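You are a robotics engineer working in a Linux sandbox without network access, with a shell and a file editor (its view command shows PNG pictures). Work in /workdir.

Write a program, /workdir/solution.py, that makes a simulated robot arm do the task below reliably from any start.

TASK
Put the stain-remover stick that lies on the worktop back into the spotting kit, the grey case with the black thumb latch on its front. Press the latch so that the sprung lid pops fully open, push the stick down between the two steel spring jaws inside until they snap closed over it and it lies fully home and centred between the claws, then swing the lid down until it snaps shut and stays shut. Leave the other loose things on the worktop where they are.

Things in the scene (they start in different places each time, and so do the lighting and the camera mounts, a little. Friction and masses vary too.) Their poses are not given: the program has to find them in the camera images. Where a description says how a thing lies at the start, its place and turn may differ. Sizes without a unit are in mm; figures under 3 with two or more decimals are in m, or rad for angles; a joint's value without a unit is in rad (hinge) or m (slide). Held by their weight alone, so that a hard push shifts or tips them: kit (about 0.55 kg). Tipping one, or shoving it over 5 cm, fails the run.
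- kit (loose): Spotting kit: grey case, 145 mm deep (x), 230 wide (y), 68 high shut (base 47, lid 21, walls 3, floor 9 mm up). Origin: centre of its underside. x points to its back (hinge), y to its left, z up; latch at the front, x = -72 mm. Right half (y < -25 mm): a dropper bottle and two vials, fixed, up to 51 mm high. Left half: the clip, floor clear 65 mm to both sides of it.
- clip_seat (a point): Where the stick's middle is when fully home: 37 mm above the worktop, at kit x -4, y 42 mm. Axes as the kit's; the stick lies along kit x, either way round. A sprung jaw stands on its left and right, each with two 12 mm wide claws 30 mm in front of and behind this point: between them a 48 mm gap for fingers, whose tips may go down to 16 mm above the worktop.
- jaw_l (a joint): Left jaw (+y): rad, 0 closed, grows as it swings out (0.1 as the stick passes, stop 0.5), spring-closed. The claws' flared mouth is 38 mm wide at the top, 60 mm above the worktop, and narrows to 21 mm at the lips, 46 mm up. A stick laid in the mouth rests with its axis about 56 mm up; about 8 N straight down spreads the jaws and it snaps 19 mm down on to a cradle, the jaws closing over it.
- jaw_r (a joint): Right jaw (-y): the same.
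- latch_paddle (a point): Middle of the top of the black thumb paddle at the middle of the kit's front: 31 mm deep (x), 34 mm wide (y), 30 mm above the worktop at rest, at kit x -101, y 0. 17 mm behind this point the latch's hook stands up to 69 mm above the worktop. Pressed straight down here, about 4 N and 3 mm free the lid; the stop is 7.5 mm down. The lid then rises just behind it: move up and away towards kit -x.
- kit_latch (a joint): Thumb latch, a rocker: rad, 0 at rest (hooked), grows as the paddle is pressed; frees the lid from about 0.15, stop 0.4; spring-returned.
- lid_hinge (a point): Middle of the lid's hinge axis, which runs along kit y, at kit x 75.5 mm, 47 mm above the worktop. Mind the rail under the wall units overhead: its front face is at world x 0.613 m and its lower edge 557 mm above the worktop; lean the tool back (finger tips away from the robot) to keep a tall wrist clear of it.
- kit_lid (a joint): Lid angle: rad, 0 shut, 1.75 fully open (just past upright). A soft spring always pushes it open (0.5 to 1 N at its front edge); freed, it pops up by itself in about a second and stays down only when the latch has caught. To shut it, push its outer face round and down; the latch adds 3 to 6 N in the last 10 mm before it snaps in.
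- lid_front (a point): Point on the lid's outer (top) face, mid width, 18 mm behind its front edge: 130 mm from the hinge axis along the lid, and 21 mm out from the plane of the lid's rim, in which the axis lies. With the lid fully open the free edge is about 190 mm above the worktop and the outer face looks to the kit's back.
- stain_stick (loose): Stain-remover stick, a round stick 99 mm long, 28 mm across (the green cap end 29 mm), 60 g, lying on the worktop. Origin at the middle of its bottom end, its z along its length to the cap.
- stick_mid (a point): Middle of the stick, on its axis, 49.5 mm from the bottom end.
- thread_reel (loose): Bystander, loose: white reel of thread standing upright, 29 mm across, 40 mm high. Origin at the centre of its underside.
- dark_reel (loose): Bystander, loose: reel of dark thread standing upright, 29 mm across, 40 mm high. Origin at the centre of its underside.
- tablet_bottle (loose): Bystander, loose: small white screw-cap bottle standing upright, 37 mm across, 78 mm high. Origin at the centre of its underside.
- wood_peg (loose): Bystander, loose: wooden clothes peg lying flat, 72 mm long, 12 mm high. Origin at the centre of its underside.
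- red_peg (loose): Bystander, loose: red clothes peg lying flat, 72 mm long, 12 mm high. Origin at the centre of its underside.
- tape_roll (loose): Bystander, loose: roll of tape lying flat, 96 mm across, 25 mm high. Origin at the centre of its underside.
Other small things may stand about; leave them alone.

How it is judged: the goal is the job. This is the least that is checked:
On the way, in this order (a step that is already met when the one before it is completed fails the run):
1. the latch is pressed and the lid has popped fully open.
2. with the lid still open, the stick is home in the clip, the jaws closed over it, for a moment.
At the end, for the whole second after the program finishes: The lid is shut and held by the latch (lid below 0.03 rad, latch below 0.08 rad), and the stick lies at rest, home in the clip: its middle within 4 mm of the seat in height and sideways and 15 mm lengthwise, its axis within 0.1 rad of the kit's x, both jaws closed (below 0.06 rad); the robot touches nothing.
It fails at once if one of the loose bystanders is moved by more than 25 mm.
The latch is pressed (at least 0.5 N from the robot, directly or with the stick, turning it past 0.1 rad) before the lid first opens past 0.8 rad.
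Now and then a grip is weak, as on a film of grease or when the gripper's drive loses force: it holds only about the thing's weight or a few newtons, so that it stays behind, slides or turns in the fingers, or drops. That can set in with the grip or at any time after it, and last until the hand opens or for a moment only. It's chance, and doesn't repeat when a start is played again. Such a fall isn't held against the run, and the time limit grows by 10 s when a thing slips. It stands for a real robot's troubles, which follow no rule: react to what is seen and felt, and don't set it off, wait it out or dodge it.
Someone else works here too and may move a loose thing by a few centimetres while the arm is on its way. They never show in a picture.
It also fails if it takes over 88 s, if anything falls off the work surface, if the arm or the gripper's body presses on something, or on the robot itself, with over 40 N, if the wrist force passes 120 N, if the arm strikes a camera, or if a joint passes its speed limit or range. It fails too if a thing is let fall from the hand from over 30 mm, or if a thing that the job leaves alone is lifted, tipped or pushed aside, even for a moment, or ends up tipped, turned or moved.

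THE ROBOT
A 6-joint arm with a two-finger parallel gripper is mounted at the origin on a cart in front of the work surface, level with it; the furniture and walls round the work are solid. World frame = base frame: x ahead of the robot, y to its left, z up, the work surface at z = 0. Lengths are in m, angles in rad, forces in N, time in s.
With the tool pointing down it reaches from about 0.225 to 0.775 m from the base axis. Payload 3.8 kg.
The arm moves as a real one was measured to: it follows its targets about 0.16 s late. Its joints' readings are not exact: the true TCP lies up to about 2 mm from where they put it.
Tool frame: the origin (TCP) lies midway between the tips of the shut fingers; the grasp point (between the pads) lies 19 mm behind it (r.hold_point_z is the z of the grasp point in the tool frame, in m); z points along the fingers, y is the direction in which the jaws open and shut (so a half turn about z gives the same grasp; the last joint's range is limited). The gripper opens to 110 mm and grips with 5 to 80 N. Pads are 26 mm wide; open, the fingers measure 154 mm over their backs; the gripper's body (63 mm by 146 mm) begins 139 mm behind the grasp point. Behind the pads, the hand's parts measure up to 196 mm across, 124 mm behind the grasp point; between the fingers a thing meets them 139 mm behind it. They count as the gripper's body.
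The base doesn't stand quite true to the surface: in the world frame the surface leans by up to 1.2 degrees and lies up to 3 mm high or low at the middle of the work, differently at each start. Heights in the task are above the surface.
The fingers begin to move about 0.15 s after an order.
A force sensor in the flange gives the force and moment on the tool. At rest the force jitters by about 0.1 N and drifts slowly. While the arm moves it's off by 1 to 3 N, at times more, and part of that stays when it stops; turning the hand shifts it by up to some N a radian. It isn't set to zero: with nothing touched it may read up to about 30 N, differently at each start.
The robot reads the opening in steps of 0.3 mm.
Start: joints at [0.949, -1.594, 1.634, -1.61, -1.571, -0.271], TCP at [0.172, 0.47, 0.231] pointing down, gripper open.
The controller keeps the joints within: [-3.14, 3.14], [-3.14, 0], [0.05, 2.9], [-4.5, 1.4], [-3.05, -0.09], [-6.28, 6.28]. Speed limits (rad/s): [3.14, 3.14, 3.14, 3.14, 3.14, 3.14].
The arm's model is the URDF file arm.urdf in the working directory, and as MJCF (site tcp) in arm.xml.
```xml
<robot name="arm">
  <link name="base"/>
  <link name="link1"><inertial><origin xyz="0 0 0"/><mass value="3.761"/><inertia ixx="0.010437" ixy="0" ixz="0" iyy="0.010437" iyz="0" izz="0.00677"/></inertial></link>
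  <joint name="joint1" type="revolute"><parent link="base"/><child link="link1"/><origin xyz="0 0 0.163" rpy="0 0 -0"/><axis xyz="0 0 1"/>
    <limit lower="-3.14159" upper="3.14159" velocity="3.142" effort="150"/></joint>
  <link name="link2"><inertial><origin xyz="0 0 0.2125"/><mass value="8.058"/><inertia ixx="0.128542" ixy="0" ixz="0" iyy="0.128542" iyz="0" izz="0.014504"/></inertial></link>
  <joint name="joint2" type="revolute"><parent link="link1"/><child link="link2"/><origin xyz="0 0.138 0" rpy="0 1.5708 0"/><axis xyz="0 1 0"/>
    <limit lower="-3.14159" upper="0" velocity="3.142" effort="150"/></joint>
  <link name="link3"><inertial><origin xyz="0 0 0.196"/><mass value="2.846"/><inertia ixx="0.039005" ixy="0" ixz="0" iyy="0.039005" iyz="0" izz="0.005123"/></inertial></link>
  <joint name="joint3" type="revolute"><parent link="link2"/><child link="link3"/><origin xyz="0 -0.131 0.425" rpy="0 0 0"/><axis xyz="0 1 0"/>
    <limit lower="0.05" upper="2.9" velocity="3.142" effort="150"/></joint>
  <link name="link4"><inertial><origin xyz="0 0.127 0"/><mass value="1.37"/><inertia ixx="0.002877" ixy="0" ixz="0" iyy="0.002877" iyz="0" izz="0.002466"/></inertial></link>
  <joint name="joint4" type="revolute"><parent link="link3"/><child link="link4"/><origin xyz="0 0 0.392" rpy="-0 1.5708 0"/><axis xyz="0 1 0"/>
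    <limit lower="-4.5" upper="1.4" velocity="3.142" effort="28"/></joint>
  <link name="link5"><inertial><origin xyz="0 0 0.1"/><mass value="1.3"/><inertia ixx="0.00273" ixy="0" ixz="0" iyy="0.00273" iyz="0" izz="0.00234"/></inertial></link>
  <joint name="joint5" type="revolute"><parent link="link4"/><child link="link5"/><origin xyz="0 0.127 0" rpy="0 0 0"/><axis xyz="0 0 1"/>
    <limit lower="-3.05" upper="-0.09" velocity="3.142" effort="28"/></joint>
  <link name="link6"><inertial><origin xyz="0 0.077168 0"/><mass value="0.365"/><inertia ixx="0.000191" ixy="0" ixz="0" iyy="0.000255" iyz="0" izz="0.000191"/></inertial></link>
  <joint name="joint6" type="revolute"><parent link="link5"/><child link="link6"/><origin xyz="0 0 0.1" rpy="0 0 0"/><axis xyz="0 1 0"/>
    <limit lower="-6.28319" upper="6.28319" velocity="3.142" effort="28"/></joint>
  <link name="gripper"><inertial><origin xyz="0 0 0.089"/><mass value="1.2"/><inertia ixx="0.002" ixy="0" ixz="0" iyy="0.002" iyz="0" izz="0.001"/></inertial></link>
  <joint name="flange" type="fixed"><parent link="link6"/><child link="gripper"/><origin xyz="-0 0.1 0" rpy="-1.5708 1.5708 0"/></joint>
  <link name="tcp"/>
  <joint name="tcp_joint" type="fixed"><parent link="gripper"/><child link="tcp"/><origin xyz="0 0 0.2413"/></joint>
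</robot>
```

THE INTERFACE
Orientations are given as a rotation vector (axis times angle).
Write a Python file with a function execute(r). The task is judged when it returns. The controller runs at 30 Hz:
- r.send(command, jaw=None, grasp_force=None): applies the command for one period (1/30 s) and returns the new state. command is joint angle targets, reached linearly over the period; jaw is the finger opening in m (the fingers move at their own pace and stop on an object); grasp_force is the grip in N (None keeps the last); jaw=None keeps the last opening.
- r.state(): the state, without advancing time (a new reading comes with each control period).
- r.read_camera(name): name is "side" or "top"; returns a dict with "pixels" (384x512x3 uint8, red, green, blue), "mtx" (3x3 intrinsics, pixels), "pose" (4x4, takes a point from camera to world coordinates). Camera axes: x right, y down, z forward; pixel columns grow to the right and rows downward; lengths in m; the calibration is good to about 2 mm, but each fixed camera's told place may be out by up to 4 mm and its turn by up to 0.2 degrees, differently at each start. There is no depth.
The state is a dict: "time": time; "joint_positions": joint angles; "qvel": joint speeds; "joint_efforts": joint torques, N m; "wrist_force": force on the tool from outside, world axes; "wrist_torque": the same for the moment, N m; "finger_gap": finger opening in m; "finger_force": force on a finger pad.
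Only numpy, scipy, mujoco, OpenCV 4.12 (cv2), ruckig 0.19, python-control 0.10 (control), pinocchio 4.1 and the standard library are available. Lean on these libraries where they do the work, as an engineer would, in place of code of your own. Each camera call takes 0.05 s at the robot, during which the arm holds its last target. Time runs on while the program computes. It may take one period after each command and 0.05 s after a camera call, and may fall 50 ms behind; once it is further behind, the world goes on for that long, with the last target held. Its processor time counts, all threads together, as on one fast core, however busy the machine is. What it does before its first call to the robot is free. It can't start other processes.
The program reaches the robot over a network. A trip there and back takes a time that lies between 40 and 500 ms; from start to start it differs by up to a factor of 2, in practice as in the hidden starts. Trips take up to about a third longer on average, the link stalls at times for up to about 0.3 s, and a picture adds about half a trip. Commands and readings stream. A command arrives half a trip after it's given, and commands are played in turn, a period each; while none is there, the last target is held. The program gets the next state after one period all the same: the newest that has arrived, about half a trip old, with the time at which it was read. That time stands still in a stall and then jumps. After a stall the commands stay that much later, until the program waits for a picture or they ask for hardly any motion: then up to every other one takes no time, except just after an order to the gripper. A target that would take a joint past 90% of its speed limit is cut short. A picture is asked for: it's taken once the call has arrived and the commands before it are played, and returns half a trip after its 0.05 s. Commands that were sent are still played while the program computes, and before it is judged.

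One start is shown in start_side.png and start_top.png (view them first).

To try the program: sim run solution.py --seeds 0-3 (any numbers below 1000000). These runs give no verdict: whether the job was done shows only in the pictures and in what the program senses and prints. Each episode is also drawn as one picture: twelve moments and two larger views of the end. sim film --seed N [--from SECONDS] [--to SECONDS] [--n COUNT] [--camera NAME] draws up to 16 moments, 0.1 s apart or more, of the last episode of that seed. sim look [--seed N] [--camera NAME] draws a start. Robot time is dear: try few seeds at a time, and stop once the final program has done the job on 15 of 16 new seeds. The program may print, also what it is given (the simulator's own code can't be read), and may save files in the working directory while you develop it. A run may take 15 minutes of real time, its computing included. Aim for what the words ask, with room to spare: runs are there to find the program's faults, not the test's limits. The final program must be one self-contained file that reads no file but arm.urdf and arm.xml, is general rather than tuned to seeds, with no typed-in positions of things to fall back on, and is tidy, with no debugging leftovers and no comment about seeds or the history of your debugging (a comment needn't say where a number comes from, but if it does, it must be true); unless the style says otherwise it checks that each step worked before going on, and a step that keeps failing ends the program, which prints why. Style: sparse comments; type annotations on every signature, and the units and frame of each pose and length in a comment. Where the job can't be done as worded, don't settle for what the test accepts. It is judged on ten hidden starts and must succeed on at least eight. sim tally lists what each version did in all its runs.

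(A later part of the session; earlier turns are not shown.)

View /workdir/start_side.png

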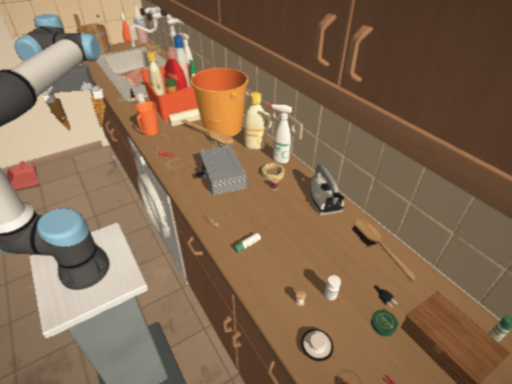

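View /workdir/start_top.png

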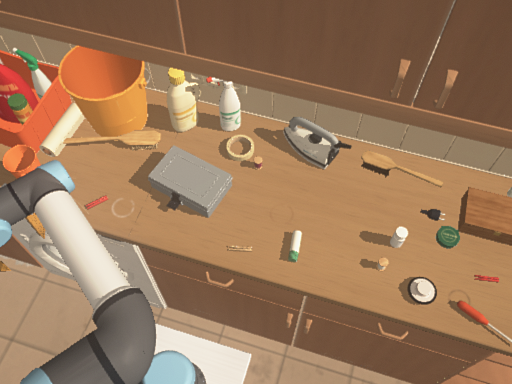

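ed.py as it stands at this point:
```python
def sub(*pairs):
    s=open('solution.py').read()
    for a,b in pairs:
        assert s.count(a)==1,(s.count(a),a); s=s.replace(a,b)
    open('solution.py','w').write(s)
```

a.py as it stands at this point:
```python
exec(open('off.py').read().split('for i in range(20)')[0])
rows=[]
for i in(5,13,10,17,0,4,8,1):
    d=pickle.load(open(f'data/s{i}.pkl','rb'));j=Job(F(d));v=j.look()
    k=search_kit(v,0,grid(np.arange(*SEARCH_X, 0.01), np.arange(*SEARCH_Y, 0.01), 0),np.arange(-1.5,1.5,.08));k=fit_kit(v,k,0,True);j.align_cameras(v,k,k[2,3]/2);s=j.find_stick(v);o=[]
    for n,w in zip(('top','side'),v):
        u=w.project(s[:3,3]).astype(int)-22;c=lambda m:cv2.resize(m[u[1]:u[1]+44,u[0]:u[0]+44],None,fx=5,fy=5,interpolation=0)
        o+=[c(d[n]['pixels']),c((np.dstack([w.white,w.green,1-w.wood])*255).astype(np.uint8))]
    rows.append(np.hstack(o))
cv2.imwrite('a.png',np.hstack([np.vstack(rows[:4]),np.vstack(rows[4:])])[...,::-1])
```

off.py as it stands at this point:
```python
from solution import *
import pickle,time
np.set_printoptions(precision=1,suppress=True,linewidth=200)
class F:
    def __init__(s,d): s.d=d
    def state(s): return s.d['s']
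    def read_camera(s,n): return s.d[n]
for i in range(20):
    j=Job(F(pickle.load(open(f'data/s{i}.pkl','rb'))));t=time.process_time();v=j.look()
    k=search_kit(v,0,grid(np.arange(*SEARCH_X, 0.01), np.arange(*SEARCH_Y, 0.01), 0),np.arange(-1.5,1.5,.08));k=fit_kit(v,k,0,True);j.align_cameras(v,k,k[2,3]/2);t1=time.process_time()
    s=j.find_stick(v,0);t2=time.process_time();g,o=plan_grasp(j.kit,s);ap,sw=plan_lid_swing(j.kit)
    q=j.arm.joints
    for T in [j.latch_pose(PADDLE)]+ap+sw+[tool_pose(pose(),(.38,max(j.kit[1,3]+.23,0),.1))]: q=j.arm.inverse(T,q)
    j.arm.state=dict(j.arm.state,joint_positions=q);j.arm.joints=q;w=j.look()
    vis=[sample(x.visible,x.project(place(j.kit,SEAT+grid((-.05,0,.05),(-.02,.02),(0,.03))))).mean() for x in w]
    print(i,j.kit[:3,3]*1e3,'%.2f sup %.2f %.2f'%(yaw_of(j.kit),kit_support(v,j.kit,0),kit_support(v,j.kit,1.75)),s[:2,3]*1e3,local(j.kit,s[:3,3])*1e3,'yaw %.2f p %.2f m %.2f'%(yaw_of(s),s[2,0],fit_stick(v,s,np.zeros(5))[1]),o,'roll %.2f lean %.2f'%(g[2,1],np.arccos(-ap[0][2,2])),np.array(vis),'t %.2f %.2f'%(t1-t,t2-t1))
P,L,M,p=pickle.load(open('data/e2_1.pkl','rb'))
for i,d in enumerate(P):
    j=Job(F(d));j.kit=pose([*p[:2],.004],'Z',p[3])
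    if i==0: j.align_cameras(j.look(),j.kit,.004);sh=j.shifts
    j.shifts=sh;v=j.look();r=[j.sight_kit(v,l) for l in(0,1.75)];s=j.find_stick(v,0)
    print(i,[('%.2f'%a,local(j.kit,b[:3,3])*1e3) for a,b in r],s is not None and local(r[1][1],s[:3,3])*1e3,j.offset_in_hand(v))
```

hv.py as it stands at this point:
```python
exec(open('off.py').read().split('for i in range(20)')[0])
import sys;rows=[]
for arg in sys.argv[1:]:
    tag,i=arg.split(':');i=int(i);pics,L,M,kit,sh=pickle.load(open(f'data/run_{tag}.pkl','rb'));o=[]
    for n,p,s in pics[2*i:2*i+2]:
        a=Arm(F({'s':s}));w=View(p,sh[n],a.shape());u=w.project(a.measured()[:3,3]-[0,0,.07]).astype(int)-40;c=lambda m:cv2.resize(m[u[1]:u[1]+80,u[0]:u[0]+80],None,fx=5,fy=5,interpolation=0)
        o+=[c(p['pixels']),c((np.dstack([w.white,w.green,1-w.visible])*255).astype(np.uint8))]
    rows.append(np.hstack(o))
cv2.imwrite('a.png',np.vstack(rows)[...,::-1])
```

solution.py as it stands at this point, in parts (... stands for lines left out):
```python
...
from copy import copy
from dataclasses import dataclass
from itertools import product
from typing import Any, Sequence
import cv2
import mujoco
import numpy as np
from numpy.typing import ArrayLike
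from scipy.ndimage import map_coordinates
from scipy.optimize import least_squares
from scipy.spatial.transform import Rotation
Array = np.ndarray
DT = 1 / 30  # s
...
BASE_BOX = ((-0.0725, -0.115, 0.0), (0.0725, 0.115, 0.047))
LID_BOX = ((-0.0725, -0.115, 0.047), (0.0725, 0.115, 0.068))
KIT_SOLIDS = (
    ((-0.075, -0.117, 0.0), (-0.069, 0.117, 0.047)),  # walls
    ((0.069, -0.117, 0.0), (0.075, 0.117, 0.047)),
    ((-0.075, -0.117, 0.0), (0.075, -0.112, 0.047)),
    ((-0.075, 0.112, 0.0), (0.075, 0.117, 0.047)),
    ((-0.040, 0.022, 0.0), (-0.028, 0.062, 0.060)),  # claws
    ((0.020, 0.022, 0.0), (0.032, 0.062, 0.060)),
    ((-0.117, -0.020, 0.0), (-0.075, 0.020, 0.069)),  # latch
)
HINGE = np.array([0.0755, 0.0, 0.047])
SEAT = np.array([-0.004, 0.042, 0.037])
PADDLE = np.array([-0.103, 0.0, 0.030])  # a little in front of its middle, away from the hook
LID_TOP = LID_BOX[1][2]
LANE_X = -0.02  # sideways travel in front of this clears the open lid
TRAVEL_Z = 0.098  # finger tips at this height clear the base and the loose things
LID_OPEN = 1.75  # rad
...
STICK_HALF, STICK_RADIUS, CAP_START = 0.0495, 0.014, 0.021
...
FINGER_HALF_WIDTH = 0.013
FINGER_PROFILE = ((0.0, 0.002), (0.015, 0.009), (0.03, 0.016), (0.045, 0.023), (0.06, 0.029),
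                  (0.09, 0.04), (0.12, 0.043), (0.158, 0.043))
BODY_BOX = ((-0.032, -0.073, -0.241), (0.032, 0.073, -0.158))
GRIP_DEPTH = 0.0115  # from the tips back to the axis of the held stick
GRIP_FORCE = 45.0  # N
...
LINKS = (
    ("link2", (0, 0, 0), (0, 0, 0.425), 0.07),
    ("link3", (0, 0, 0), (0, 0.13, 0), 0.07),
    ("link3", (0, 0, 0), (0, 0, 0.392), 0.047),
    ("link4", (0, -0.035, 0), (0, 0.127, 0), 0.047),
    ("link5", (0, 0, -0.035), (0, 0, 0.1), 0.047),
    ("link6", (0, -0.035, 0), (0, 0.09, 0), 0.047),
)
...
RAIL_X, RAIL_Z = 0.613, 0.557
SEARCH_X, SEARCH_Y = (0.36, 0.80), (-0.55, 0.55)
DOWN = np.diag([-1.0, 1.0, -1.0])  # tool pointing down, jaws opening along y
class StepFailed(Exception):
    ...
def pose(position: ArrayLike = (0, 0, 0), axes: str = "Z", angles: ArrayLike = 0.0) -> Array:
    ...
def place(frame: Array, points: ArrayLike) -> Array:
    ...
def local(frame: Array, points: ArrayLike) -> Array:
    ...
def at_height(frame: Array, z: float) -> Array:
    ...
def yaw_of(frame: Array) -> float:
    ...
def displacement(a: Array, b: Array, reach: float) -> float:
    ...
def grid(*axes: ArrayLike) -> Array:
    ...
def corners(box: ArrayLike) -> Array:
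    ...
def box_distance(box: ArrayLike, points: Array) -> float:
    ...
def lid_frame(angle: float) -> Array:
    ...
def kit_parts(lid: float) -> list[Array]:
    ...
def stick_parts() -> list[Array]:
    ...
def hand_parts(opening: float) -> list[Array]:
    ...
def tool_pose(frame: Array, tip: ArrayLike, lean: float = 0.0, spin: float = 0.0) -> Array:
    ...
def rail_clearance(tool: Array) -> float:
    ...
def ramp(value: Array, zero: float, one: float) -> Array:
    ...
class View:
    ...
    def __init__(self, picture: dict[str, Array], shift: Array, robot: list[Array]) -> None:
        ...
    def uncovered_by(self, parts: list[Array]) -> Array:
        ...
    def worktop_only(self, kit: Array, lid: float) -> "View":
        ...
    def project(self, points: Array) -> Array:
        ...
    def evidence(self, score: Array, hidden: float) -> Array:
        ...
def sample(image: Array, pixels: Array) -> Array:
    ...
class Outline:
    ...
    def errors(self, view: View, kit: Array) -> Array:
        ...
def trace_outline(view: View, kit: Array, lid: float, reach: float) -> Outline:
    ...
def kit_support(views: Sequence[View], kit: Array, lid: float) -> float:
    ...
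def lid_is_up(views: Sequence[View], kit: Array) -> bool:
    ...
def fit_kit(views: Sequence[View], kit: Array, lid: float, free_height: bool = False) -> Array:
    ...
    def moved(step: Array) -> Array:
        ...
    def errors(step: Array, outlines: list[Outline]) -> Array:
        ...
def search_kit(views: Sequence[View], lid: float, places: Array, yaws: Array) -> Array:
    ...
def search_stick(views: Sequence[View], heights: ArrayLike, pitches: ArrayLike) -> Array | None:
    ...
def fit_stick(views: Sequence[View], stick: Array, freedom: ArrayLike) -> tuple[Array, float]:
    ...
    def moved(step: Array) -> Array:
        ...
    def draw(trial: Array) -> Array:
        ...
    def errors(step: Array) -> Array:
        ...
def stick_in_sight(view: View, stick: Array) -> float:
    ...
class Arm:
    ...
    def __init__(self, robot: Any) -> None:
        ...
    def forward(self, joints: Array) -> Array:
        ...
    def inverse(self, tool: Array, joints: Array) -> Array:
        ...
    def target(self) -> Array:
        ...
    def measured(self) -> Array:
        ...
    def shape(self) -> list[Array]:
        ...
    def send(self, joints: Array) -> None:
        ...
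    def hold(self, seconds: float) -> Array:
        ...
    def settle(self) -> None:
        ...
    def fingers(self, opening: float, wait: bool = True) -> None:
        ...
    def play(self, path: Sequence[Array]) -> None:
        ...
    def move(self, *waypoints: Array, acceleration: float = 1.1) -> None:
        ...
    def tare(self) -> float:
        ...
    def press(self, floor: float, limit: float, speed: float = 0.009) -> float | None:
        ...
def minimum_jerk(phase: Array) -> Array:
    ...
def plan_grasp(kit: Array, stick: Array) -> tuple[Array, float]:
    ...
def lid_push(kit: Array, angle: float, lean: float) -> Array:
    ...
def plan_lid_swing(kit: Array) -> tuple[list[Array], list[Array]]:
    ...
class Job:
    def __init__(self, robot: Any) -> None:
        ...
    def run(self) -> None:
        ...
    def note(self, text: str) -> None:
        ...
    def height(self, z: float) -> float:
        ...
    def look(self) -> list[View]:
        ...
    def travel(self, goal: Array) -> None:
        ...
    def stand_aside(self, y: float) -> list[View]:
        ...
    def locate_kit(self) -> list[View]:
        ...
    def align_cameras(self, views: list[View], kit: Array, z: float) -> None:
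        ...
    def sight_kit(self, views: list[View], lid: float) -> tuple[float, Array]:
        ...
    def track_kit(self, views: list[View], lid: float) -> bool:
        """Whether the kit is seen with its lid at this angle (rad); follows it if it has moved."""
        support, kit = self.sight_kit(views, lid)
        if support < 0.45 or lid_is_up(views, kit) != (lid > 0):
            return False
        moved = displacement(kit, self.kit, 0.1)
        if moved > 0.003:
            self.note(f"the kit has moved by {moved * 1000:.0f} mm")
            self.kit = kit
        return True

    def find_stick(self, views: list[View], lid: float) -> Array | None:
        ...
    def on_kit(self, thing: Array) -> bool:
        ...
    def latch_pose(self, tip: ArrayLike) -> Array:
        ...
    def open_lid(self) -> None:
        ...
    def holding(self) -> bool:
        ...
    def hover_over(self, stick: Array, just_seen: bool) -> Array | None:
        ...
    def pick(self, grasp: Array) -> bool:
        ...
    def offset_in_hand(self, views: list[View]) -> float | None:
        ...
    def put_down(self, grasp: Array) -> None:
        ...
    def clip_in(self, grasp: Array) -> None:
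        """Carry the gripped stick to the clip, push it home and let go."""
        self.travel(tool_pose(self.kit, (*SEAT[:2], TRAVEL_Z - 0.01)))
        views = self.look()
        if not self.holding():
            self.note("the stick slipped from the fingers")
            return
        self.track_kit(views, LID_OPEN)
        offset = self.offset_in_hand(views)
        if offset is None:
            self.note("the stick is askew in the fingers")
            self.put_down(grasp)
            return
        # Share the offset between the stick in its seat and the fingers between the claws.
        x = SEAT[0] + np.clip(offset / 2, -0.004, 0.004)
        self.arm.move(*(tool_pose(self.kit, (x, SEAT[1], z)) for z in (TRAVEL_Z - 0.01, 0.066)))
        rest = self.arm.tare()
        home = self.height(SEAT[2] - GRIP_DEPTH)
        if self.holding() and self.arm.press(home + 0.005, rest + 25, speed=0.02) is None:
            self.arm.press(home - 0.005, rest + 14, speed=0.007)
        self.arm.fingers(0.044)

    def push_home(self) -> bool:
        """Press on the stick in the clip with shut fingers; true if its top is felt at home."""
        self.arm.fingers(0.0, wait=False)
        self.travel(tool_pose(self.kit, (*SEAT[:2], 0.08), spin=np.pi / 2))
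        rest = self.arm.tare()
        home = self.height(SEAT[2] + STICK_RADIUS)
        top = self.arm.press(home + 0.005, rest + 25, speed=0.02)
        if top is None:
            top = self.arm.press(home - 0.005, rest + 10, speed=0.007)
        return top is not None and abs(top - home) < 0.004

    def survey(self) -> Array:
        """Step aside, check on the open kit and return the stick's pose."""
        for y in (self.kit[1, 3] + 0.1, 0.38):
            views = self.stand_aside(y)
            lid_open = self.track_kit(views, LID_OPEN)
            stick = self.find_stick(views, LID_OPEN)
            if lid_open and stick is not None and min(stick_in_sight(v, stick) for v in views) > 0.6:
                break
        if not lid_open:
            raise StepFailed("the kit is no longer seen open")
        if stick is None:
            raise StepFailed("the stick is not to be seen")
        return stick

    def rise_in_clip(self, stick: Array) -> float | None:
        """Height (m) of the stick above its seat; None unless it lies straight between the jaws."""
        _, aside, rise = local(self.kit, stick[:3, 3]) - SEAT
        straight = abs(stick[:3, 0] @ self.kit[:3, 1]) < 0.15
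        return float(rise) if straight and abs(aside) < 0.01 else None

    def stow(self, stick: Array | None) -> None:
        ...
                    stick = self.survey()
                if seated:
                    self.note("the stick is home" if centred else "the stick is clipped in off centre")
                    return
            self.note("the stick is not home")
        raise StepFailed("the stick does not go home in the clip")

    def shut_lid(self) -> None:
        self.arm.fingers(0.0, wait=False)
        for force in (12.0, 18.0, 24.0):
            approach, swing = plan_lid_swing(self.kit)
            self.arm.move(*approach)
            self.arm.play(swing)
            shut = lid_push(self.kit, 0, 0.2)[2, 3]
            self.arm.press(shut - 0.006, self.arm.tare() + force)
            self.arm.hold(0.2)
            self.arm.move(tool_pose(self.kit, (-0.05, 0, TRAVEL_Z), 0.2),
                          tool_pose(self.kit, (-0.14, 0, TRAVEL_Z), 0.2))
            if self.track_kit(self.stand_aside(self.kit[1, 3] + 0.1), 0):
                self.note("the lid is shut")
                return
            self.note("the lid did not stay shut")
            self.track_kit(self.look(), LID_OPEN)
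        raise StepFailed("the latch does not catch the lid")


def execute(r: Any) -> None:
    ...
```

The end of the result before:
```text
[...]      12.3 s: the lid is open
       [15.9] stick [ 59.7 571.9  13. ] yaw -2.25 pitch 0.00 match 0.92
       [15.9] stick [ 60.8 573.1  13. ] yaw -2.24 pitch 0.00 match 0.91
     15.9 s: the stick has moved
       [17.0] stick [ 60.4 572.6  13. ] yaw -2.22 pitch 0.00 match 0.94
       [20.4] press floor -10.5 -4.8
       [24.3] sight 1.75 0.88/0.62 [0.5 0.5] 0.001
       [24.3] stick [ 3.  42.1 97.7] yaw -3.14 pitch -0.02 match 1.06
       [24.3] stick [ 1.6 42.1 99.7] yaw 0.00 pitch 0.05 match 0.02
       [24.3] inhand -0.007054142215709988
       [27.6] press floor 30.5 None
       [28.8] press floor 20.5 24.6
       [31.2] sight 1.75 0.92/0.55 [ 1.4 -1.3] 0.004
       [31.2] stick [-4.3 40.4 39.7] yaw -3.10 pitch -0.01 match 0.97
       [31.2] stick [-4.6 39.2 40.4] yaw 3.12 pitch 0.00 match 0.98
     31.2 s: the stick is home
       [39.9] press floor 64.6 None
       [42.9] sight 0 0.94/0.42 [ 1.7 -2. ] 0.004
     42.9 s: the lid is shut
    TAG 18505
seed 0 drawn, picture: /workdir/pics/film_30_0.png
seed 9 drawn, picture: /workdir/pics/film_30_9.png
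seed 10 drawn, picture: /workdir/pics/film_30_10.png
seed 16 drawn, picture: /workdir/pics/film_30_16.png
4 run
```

```bash
cd /workdir; cat > seat.py <<'E'
exec(open('off.py').read().split('for i in range(20)')[0])
import sys;rows=[]
for tag in sys.argv[1:]:
    pics,L,M,kit,sh=pickle.load(open(f'data/run_{tag}.pkl','rb'));o=[]
    Fo=np.array([s['wrist_force'] for q,s in L]);i=np.linalg.norm(Fo-Fo[0],axis=1).argmax()
    V=[View(p,sh[n],Arm(F({'s':s})).shape()) for n,p,s in pics[-4:-2]];al=[]
    for (n,p,s),w in zip(pics[-4:-2],V):
        k=fit_kit([w],kit,1.75);st,m=max((fit_stick([w],k@pose(SEAT,'Z',t),(.02,0,0,0,0)) for t in(0,np.pi)),key=lambda a:a[1]);al.append((local(k,st[:3,3])-SEAT)[0]*1e3)
        if n=='top':
            X,Y=np.meshgrid(np.arange(.085,-.085,-.0005),np.arange(.05,-.05,-.0005),indexing='ij');uv=w.project(place(k,SEAT+np.stack([X,Y,0*X],-1))).astype(np.float32)
            im=cv2.remap(p['pixels'],uv[...,0],uv[...,1],2);cv2.rectangle(im,(72,71),(128,269),(255,0,0));cv2.putText(im,tag,(0,15),0,.5,(255,255,0))
    c=pics[-1][1];u=V[1].project(kit[:3,3]+[0,0,.03]).astype(int)-[55,40];rows.append(np.vstack([im,cv2.resize(c['pixels'][u[1]:u[1]+80,u[0]:u[0]+100],None,fx=2,fy=2,interpolation=2)]))
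    print(tag,'along',np.array(al),'peak at',L[i][1]['time'])
while len(rows)%8: rows.append(0*rows[0])
cv2.imwrite('a.png',np.vstack([np.hstack(rows[i:i+8]) for i in range(0,len(rows),8)])[...,::-1])
E
python seat.py 18491 19369 14500 17202 15558 16589 18505
```

View /workdir/a.png

```text
18491 along [-2.6 -4.8] peak at 18.25
19369 along [-3.  -2.8] peak at 27.85
14500 along [-2.9 -5.3] peak at 24.75
17202 along [-4.6 -0.4] peak at 27.125
15558 along [-8.5 -7.5] peak at 24.4417
16589 along [ 0.7 -2.1] peak at 25.5417
18505 along [-0.5 -0.5] peak at 28.875
```

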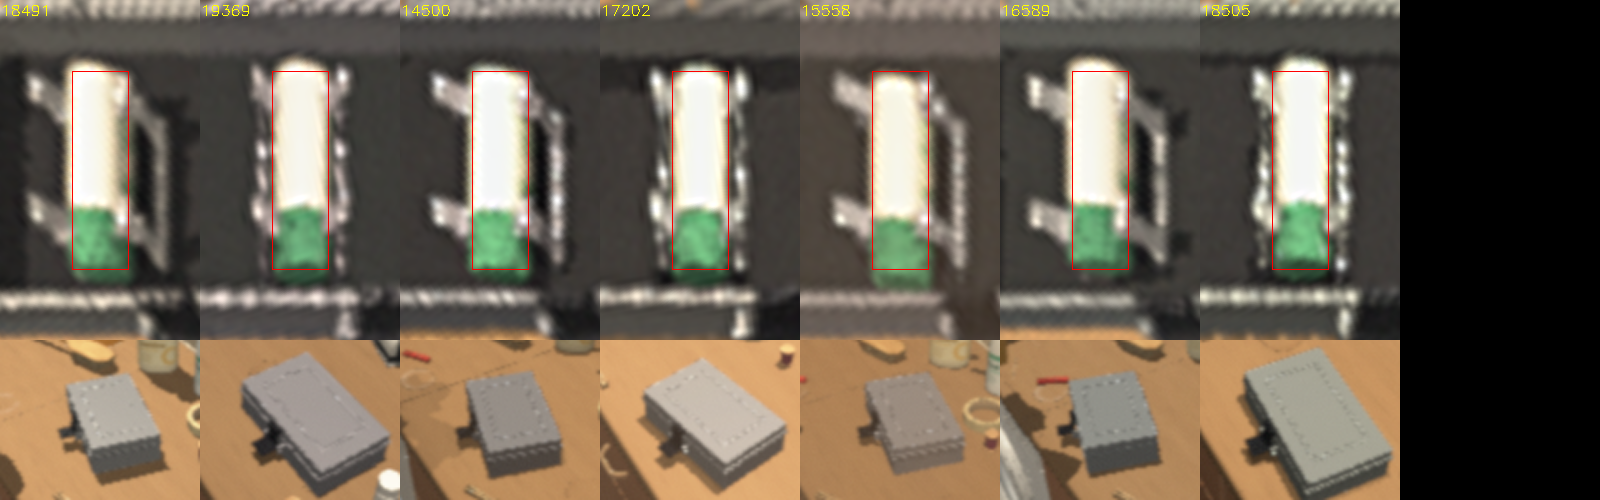

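```bash
cd /workdir; python - <<'E'
from ed import sub
s=open('solution.py').read()
def between(a,b): return s[s.index(a):s.index(b)]
sub(('''        if moved > 0.003:
            self.note(f"the kit has moved by {moved * 1000:.0f} mm")
            self.kit = kit
''','''        if moved > 0.004:
            self.note(f"the kit has moved by {moved * 1000:.0f} mm")
        self.kit = kit
'''),
('rest + 14, speed=0.007','rest + 10, speed=0.007'),
(between('    def rise_in_clip(','    def shut_lid('),'''    def lie_in_clip(self, views: list[View], stick: Array) -> tuple[bool, bool]:
        """Whether the stick is down in the clip, and whether it is straight and centred on it."""
        _, aside, rise = local(self.kit, stick[:3, 3]) - SEAT
        if abs(aside) > 0.011 or abs(stick[:3, 0] @ self.kit[:3, 1]) > 0.15:
            return False, False
        # Mostly its lit top shows in the dark case, so the stick looks a few mm too high.
        seated = bool(rise < 0.012)
        turn = 0 if stick[:3, 0] @ self.kit[:3, 0] > 0 else np.pi
        ideal = self.kit @ pose(SEAT + (0, 0, 0 if seated else MOUTH_RISE), "Z", turn)
        fitted, _ = fit_stick(views, ideal, (0.02, 0, 0, 0, 0))
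        return seated, displacement(fitted, ideal, 0) < (0.015 if seated else 0.011)

    def stow(self, stick: Array | None) -> None:
        for attempt in range(5):
            grasp = None if stick is None else self.hover_over(stick, just_seen=attempt > 0)
            if grasp is not None and self.pick(grasp):
                self.clip_in(grasp)
            views, stick = self.survey()
            seated, centred = self.lie_in_clip(views, stick)
            if centred and not seated:
                self.note("the stick lies in the mouth of the clip")
                seated = self.push_home()
                _, stick = self.survey()
            if seated and not centred:
                raise StepFailed("the stick is clipped in off centre")
            if seated:
                self.note("the stick is home")
                return
            self.note("the stick is not home")
        raise StepFailed("the stick does not go home in the clip")

'''),
('def survey(self) -> Array:','def survey(self) -> tuple[list[View], Array]:'),
("check on the open kit and return the stick's pose","check on the open kit and return the pictures and the stick's pose"),
('''            raise StepFailed("the stick is not to be seen")
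        return stick''','''            raise StepFailed("the stick is not to be seen")
        return views, stick'''),
('PADDLE = ','MOUTH_RISE = 0.019  # of a stick resting in the claws\' mouth, above the seat\nPADDLE = '))
E
cat > a.py <<'E'
exec(open('off.py').read().split('for i in range(20)')[0])
import glob
for f in glob.glob('data/run_*'):
    pics,L,M,kit,sh=pickle.load(open(f,'rb'));o=[]
    for i in range(0,len(pics),2):
        views=[View(p,sh[n],Arm(F({'s':s})).shape()) for n,p,s in pics[i:i+2]]
        points = place(kit @ lid_frame(LID_OPEN), grid(np.linspace(-0.06, 0, 6), np.linspace(-0.1, 0.1, 12), 0.057))
        v = np.array([sample(view.visible, view.project(points)) for view in views]);w = np.array([sample(view.wood, view.project(points)) for view in views]);o.append('%.2f'%((w*v).sum()/v.sum()))
    print(f,o)
E
python a.py
cat > inj.txt <<'E'

def _inject(mode):
    if mode=='mouth':
        g=Arm.press;n=[0]
        def p(s,floor,limit,speed=.009):
            if speed==.02 and not n[0]: n[0]=1;g(s,floor+.016,limit,speed);return floor
            return g(s,floor,limit,speed=speed)
        Arm.press=p
    else:
        g=Arm.send;n=[0]
        def p(s,q):
            g(s,q);j=_J[0]
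            if n[0]==0 and j.holding() and s.state['finger_force']>20 and abs(local(j.kit,s.target()[:3,3])[1]-.042)<mode: s.robot.send(q,jaw=.04);n[0]=1
            elif 0<n[0]<12:
                n[0]+=1
                if n[0]==12: s.robot.send(q,jaw=0.)
        Arm.send=p
E
for a in "'mouth' 5" "0.12 6" "0.12 7"; do set -- $a; (cat solution.py wrap.txt inj.txt; echo "_inject($1)") > devi.py; sim run devi.py --seeds $2 | grep -v -E "^ +\[([0-9]|1[0-2])\."; done
```

```text
data/run_18491.pkl ['0.78', '0.77', '0.00', '0.00', '0.00', '0.00', '0.00', '0.77']
data/run_18505.pkl ['1.00', '1.00', '0.00', '0.00', '0.00', '0.00', '0.00', '1.00']
data/run_17202.pkl ['0.97', '0.97', '0.00', '0.00', '0.00', '0.00', '0.00', '0.97']
data/run_19369.pkl ['0.93', '0.93', '0.00', '0.00', '0.00', '0.00', '0.00', '0.93']
data/run_14500.pkl ['0.98', '0.98', '0.00', '0.00', '0.00', '0.00', '0.98']
data/run_15558.pkl ['0.85', '0.85', '0.00', '0.00', '0.00', '0.00', '0.85']
data/run_16589.pkl ['0.98', '0.98', '0.00', '0.00', '0.00', '0.00', '0.98']
seed 5: ran (62.25 s, 0.82 s of it while the program computed)
  peaks (forces smoothed over 0.04 s; joint_speed as a share of its limit): {'wrist_N': 18.43, 'joint_speed': 0.62}
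  printed:
     12.3 s: the lid is open
       [16.2] stick [-194.4  492.4   16.2] yaw 2.81 pitch 0.00 match 0.92
       [16.2] stick [-194.9  492.1   16.2] yaw 2.70 pitch 0.00 match 0.96
     16.2 s: the stick has moved
       [17.5] stick [-194.5  492.5   16.2] yaw 2.68 pitch 0.00 match 0.96
       [20.0] press floor -7.3 7.8
       [23.3] sight 1.75 0.86/0.65 [-0.3 -0.2] 0.003
       [23.3] stick [  4.8  42.3 102.4] yaw 3.14 pitch -0.05 match 1.07
       [23.3] stick [  2.6  42.3 104.3] yaw -0.00 pitch 0.06 match 0.05
       [23.3] inhand -0.008404477687464783
       [25.8] press floor 46.5 None
       [28.3] sight 1.75 0.82/0.55 [0.5 0.2] -0.003
       [28.3] stick [-4.9 39.9 60. ] yaw 3.13 pitch 0.01 match 0.99
       [28.3] stick [-4.9 40.8 59.9] yaw -3.10 pitch 0.00 match 0.99
       [28.3] stick [-3.1 42.  56. ] yaw 3.14 pitch 0.00 match 1.03
     28.3 s: the stick lies in the mouth of the clip
       [32.6] press floor 56.0 None
       [33.0] press floor 46.0 55.9
       [35.4] sight 1.75 0.82/0.55 [0. 0.] -0.000
       [35.4] stick [-5.4 40.1 48.8] yaw 3.12 pitch 0.24 match 1.01
     35.4 s: the stick is not home
       [40.0] press floor 36.6 None
       [42.1] sight 1.75 0.88/0.68 [ 2.4 21.6] -0.025
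     42.1 s: the kit has moved by 24 mm
       [42.1] stick [ -1.9  20.4 101.1] yaw -3.12 pitch -0.06 match 1.04
       [42.1] stick [ -4.   20.4 102.2] yaw 0.03 pitch 0.06 match 0.03
       [42.1] inhand -0.005057131793164698
       [45.6] press floor 30.5 None
       [46.4] press floor 20.5 27.5
       [48.8] sight 1.75 0.82/0.50 [0.3 0.5] -0.003
       [48.8] stick [-6.8 38.8 43.7] yaw 3.10 pitch -0.04 match 0.95
       [48.8] stick [-6.3 40.5 42.4] yaw -3.11 pitch 0.00 match 0.96
       [48.8] stick [-4.2 42.  37. ] yaw 3.14 pitch 0.00 match 1.01
     48.8 s: the stick is home
       [57.8] press floor 64.6 None
       [60.5] sight 0 0.95/0.41 [-0.7 -0.7] 0.002
     60.5 s: the lid is shut
    TAG 18802
seed 5 drawn, picture: /workdir/pics/film_31_5.png
1 run
seed 6: ran (47.52 s, 0.54 s of it while the program computed)
  peaks (forces smoothed over 0.04 s; joint_speed as a share of its limit): {'wrist_N': 60.48, 'joint_speed': 0.49}
  printed:
     10.8 s: the lid is open
       [13.6] stick [  69.6 -285.2   13.3] yaw 3.03 pitch 0.00 match 0.98
       [17.2] press floor -10.2 -3.0
     20.9 s: the stick slipped from the fingers
       [22.8] sight 1.75 0.95/0.47 [-0.   1.4] -0.002
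       [22.8] stick [-6.9 -7.  26.8] yaw 3.13 pitch 0.03 match 0.92
       [22.8] stick [-7.1 -7.6 27.5] yaw 3.12 pitch 0.00 match 0.93
     22.8 s: the stick is not home
       [26.7] press floor 15.0 21.0
       [28.9] sight 1.75 0.94/0.60 [ 0.  -6.7] 0.009
     28.9 s: the kit has moved by 8 mm
       [28.9] stick [ 1.4 48.6 88.9] yaw 3.13 pitch 0.01 match 0.96
       [28.9] stick [-1.3 48.6 90.6] yaw -0.01 pitch 0.00 match 0.07
       [28.9] inhand -0.005074381182692194
       [32.2] press floor 30.5 37.0
       [34.5] sight 1.75 0.95/0.47 [0.9 2.8] 0.003
       [34.5] stick [-6.3 41.2 41.7] yaw 3.11 pitch -0.06 match 0.89
       [34.5] stick [-6.2 41.6 41.1] yaw -3.13 pitch 0.00 match 0.90
       [34.5] stick [-5.1 42.  37. ] yaw 3.14 pitch 0.00 match 0.92
     34.5 s: the stick is home
       [43.0] press floor 64.6 None
       [45.8] sight 0 0.94/0.35 [-0.6 -0.9] 0.000
     45.8 s: the lid is shut
    TAG 15842
seed 6 drawn, picture: /workdir/pics/film_32_6.png
1 run
seed 7: ran (29.55 s, 0.43 s of it while the program computed)
  peaks (forces smoothed over 0.04 s; joint_speed as a share of its limit): {'wrist_N': 111.49, 'joint_speed': 0.61}
  printed:
     11.3 s: the lid is open
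       [14.3] stick [-180.   234.8   15. ] yaw -2.72 pitch 0.00 match 0.99
       [17.5] press floor -8.5 1.6
     20.5 s: the stick slipped from the fingers
       [22.6] sight 1.75 0.82/0.47 [ 0. -0.] 0.000
       [22.6] stick [-77.  117.7  29.2] yaw -2.69 pitch 0.04 match 0.83
       [22.6] stick [-77.6 116.4  30.5] yaw -2.70 pitch 0.00 match 0.83
       [24.9] sight 1.75 0.81/0.47 [0. 0.] -0.000
       [24.9] stick [-72.6 125.9  23.2] yaw -2.97 pitch -0.27 match 0.88
     24.9 s: the stick is not home
     28.1 s: stopped: the hand ran into something
    TAG 17607
seed 7 drawn, picture: /workdir/pics/film_33_7.png
1 run
```

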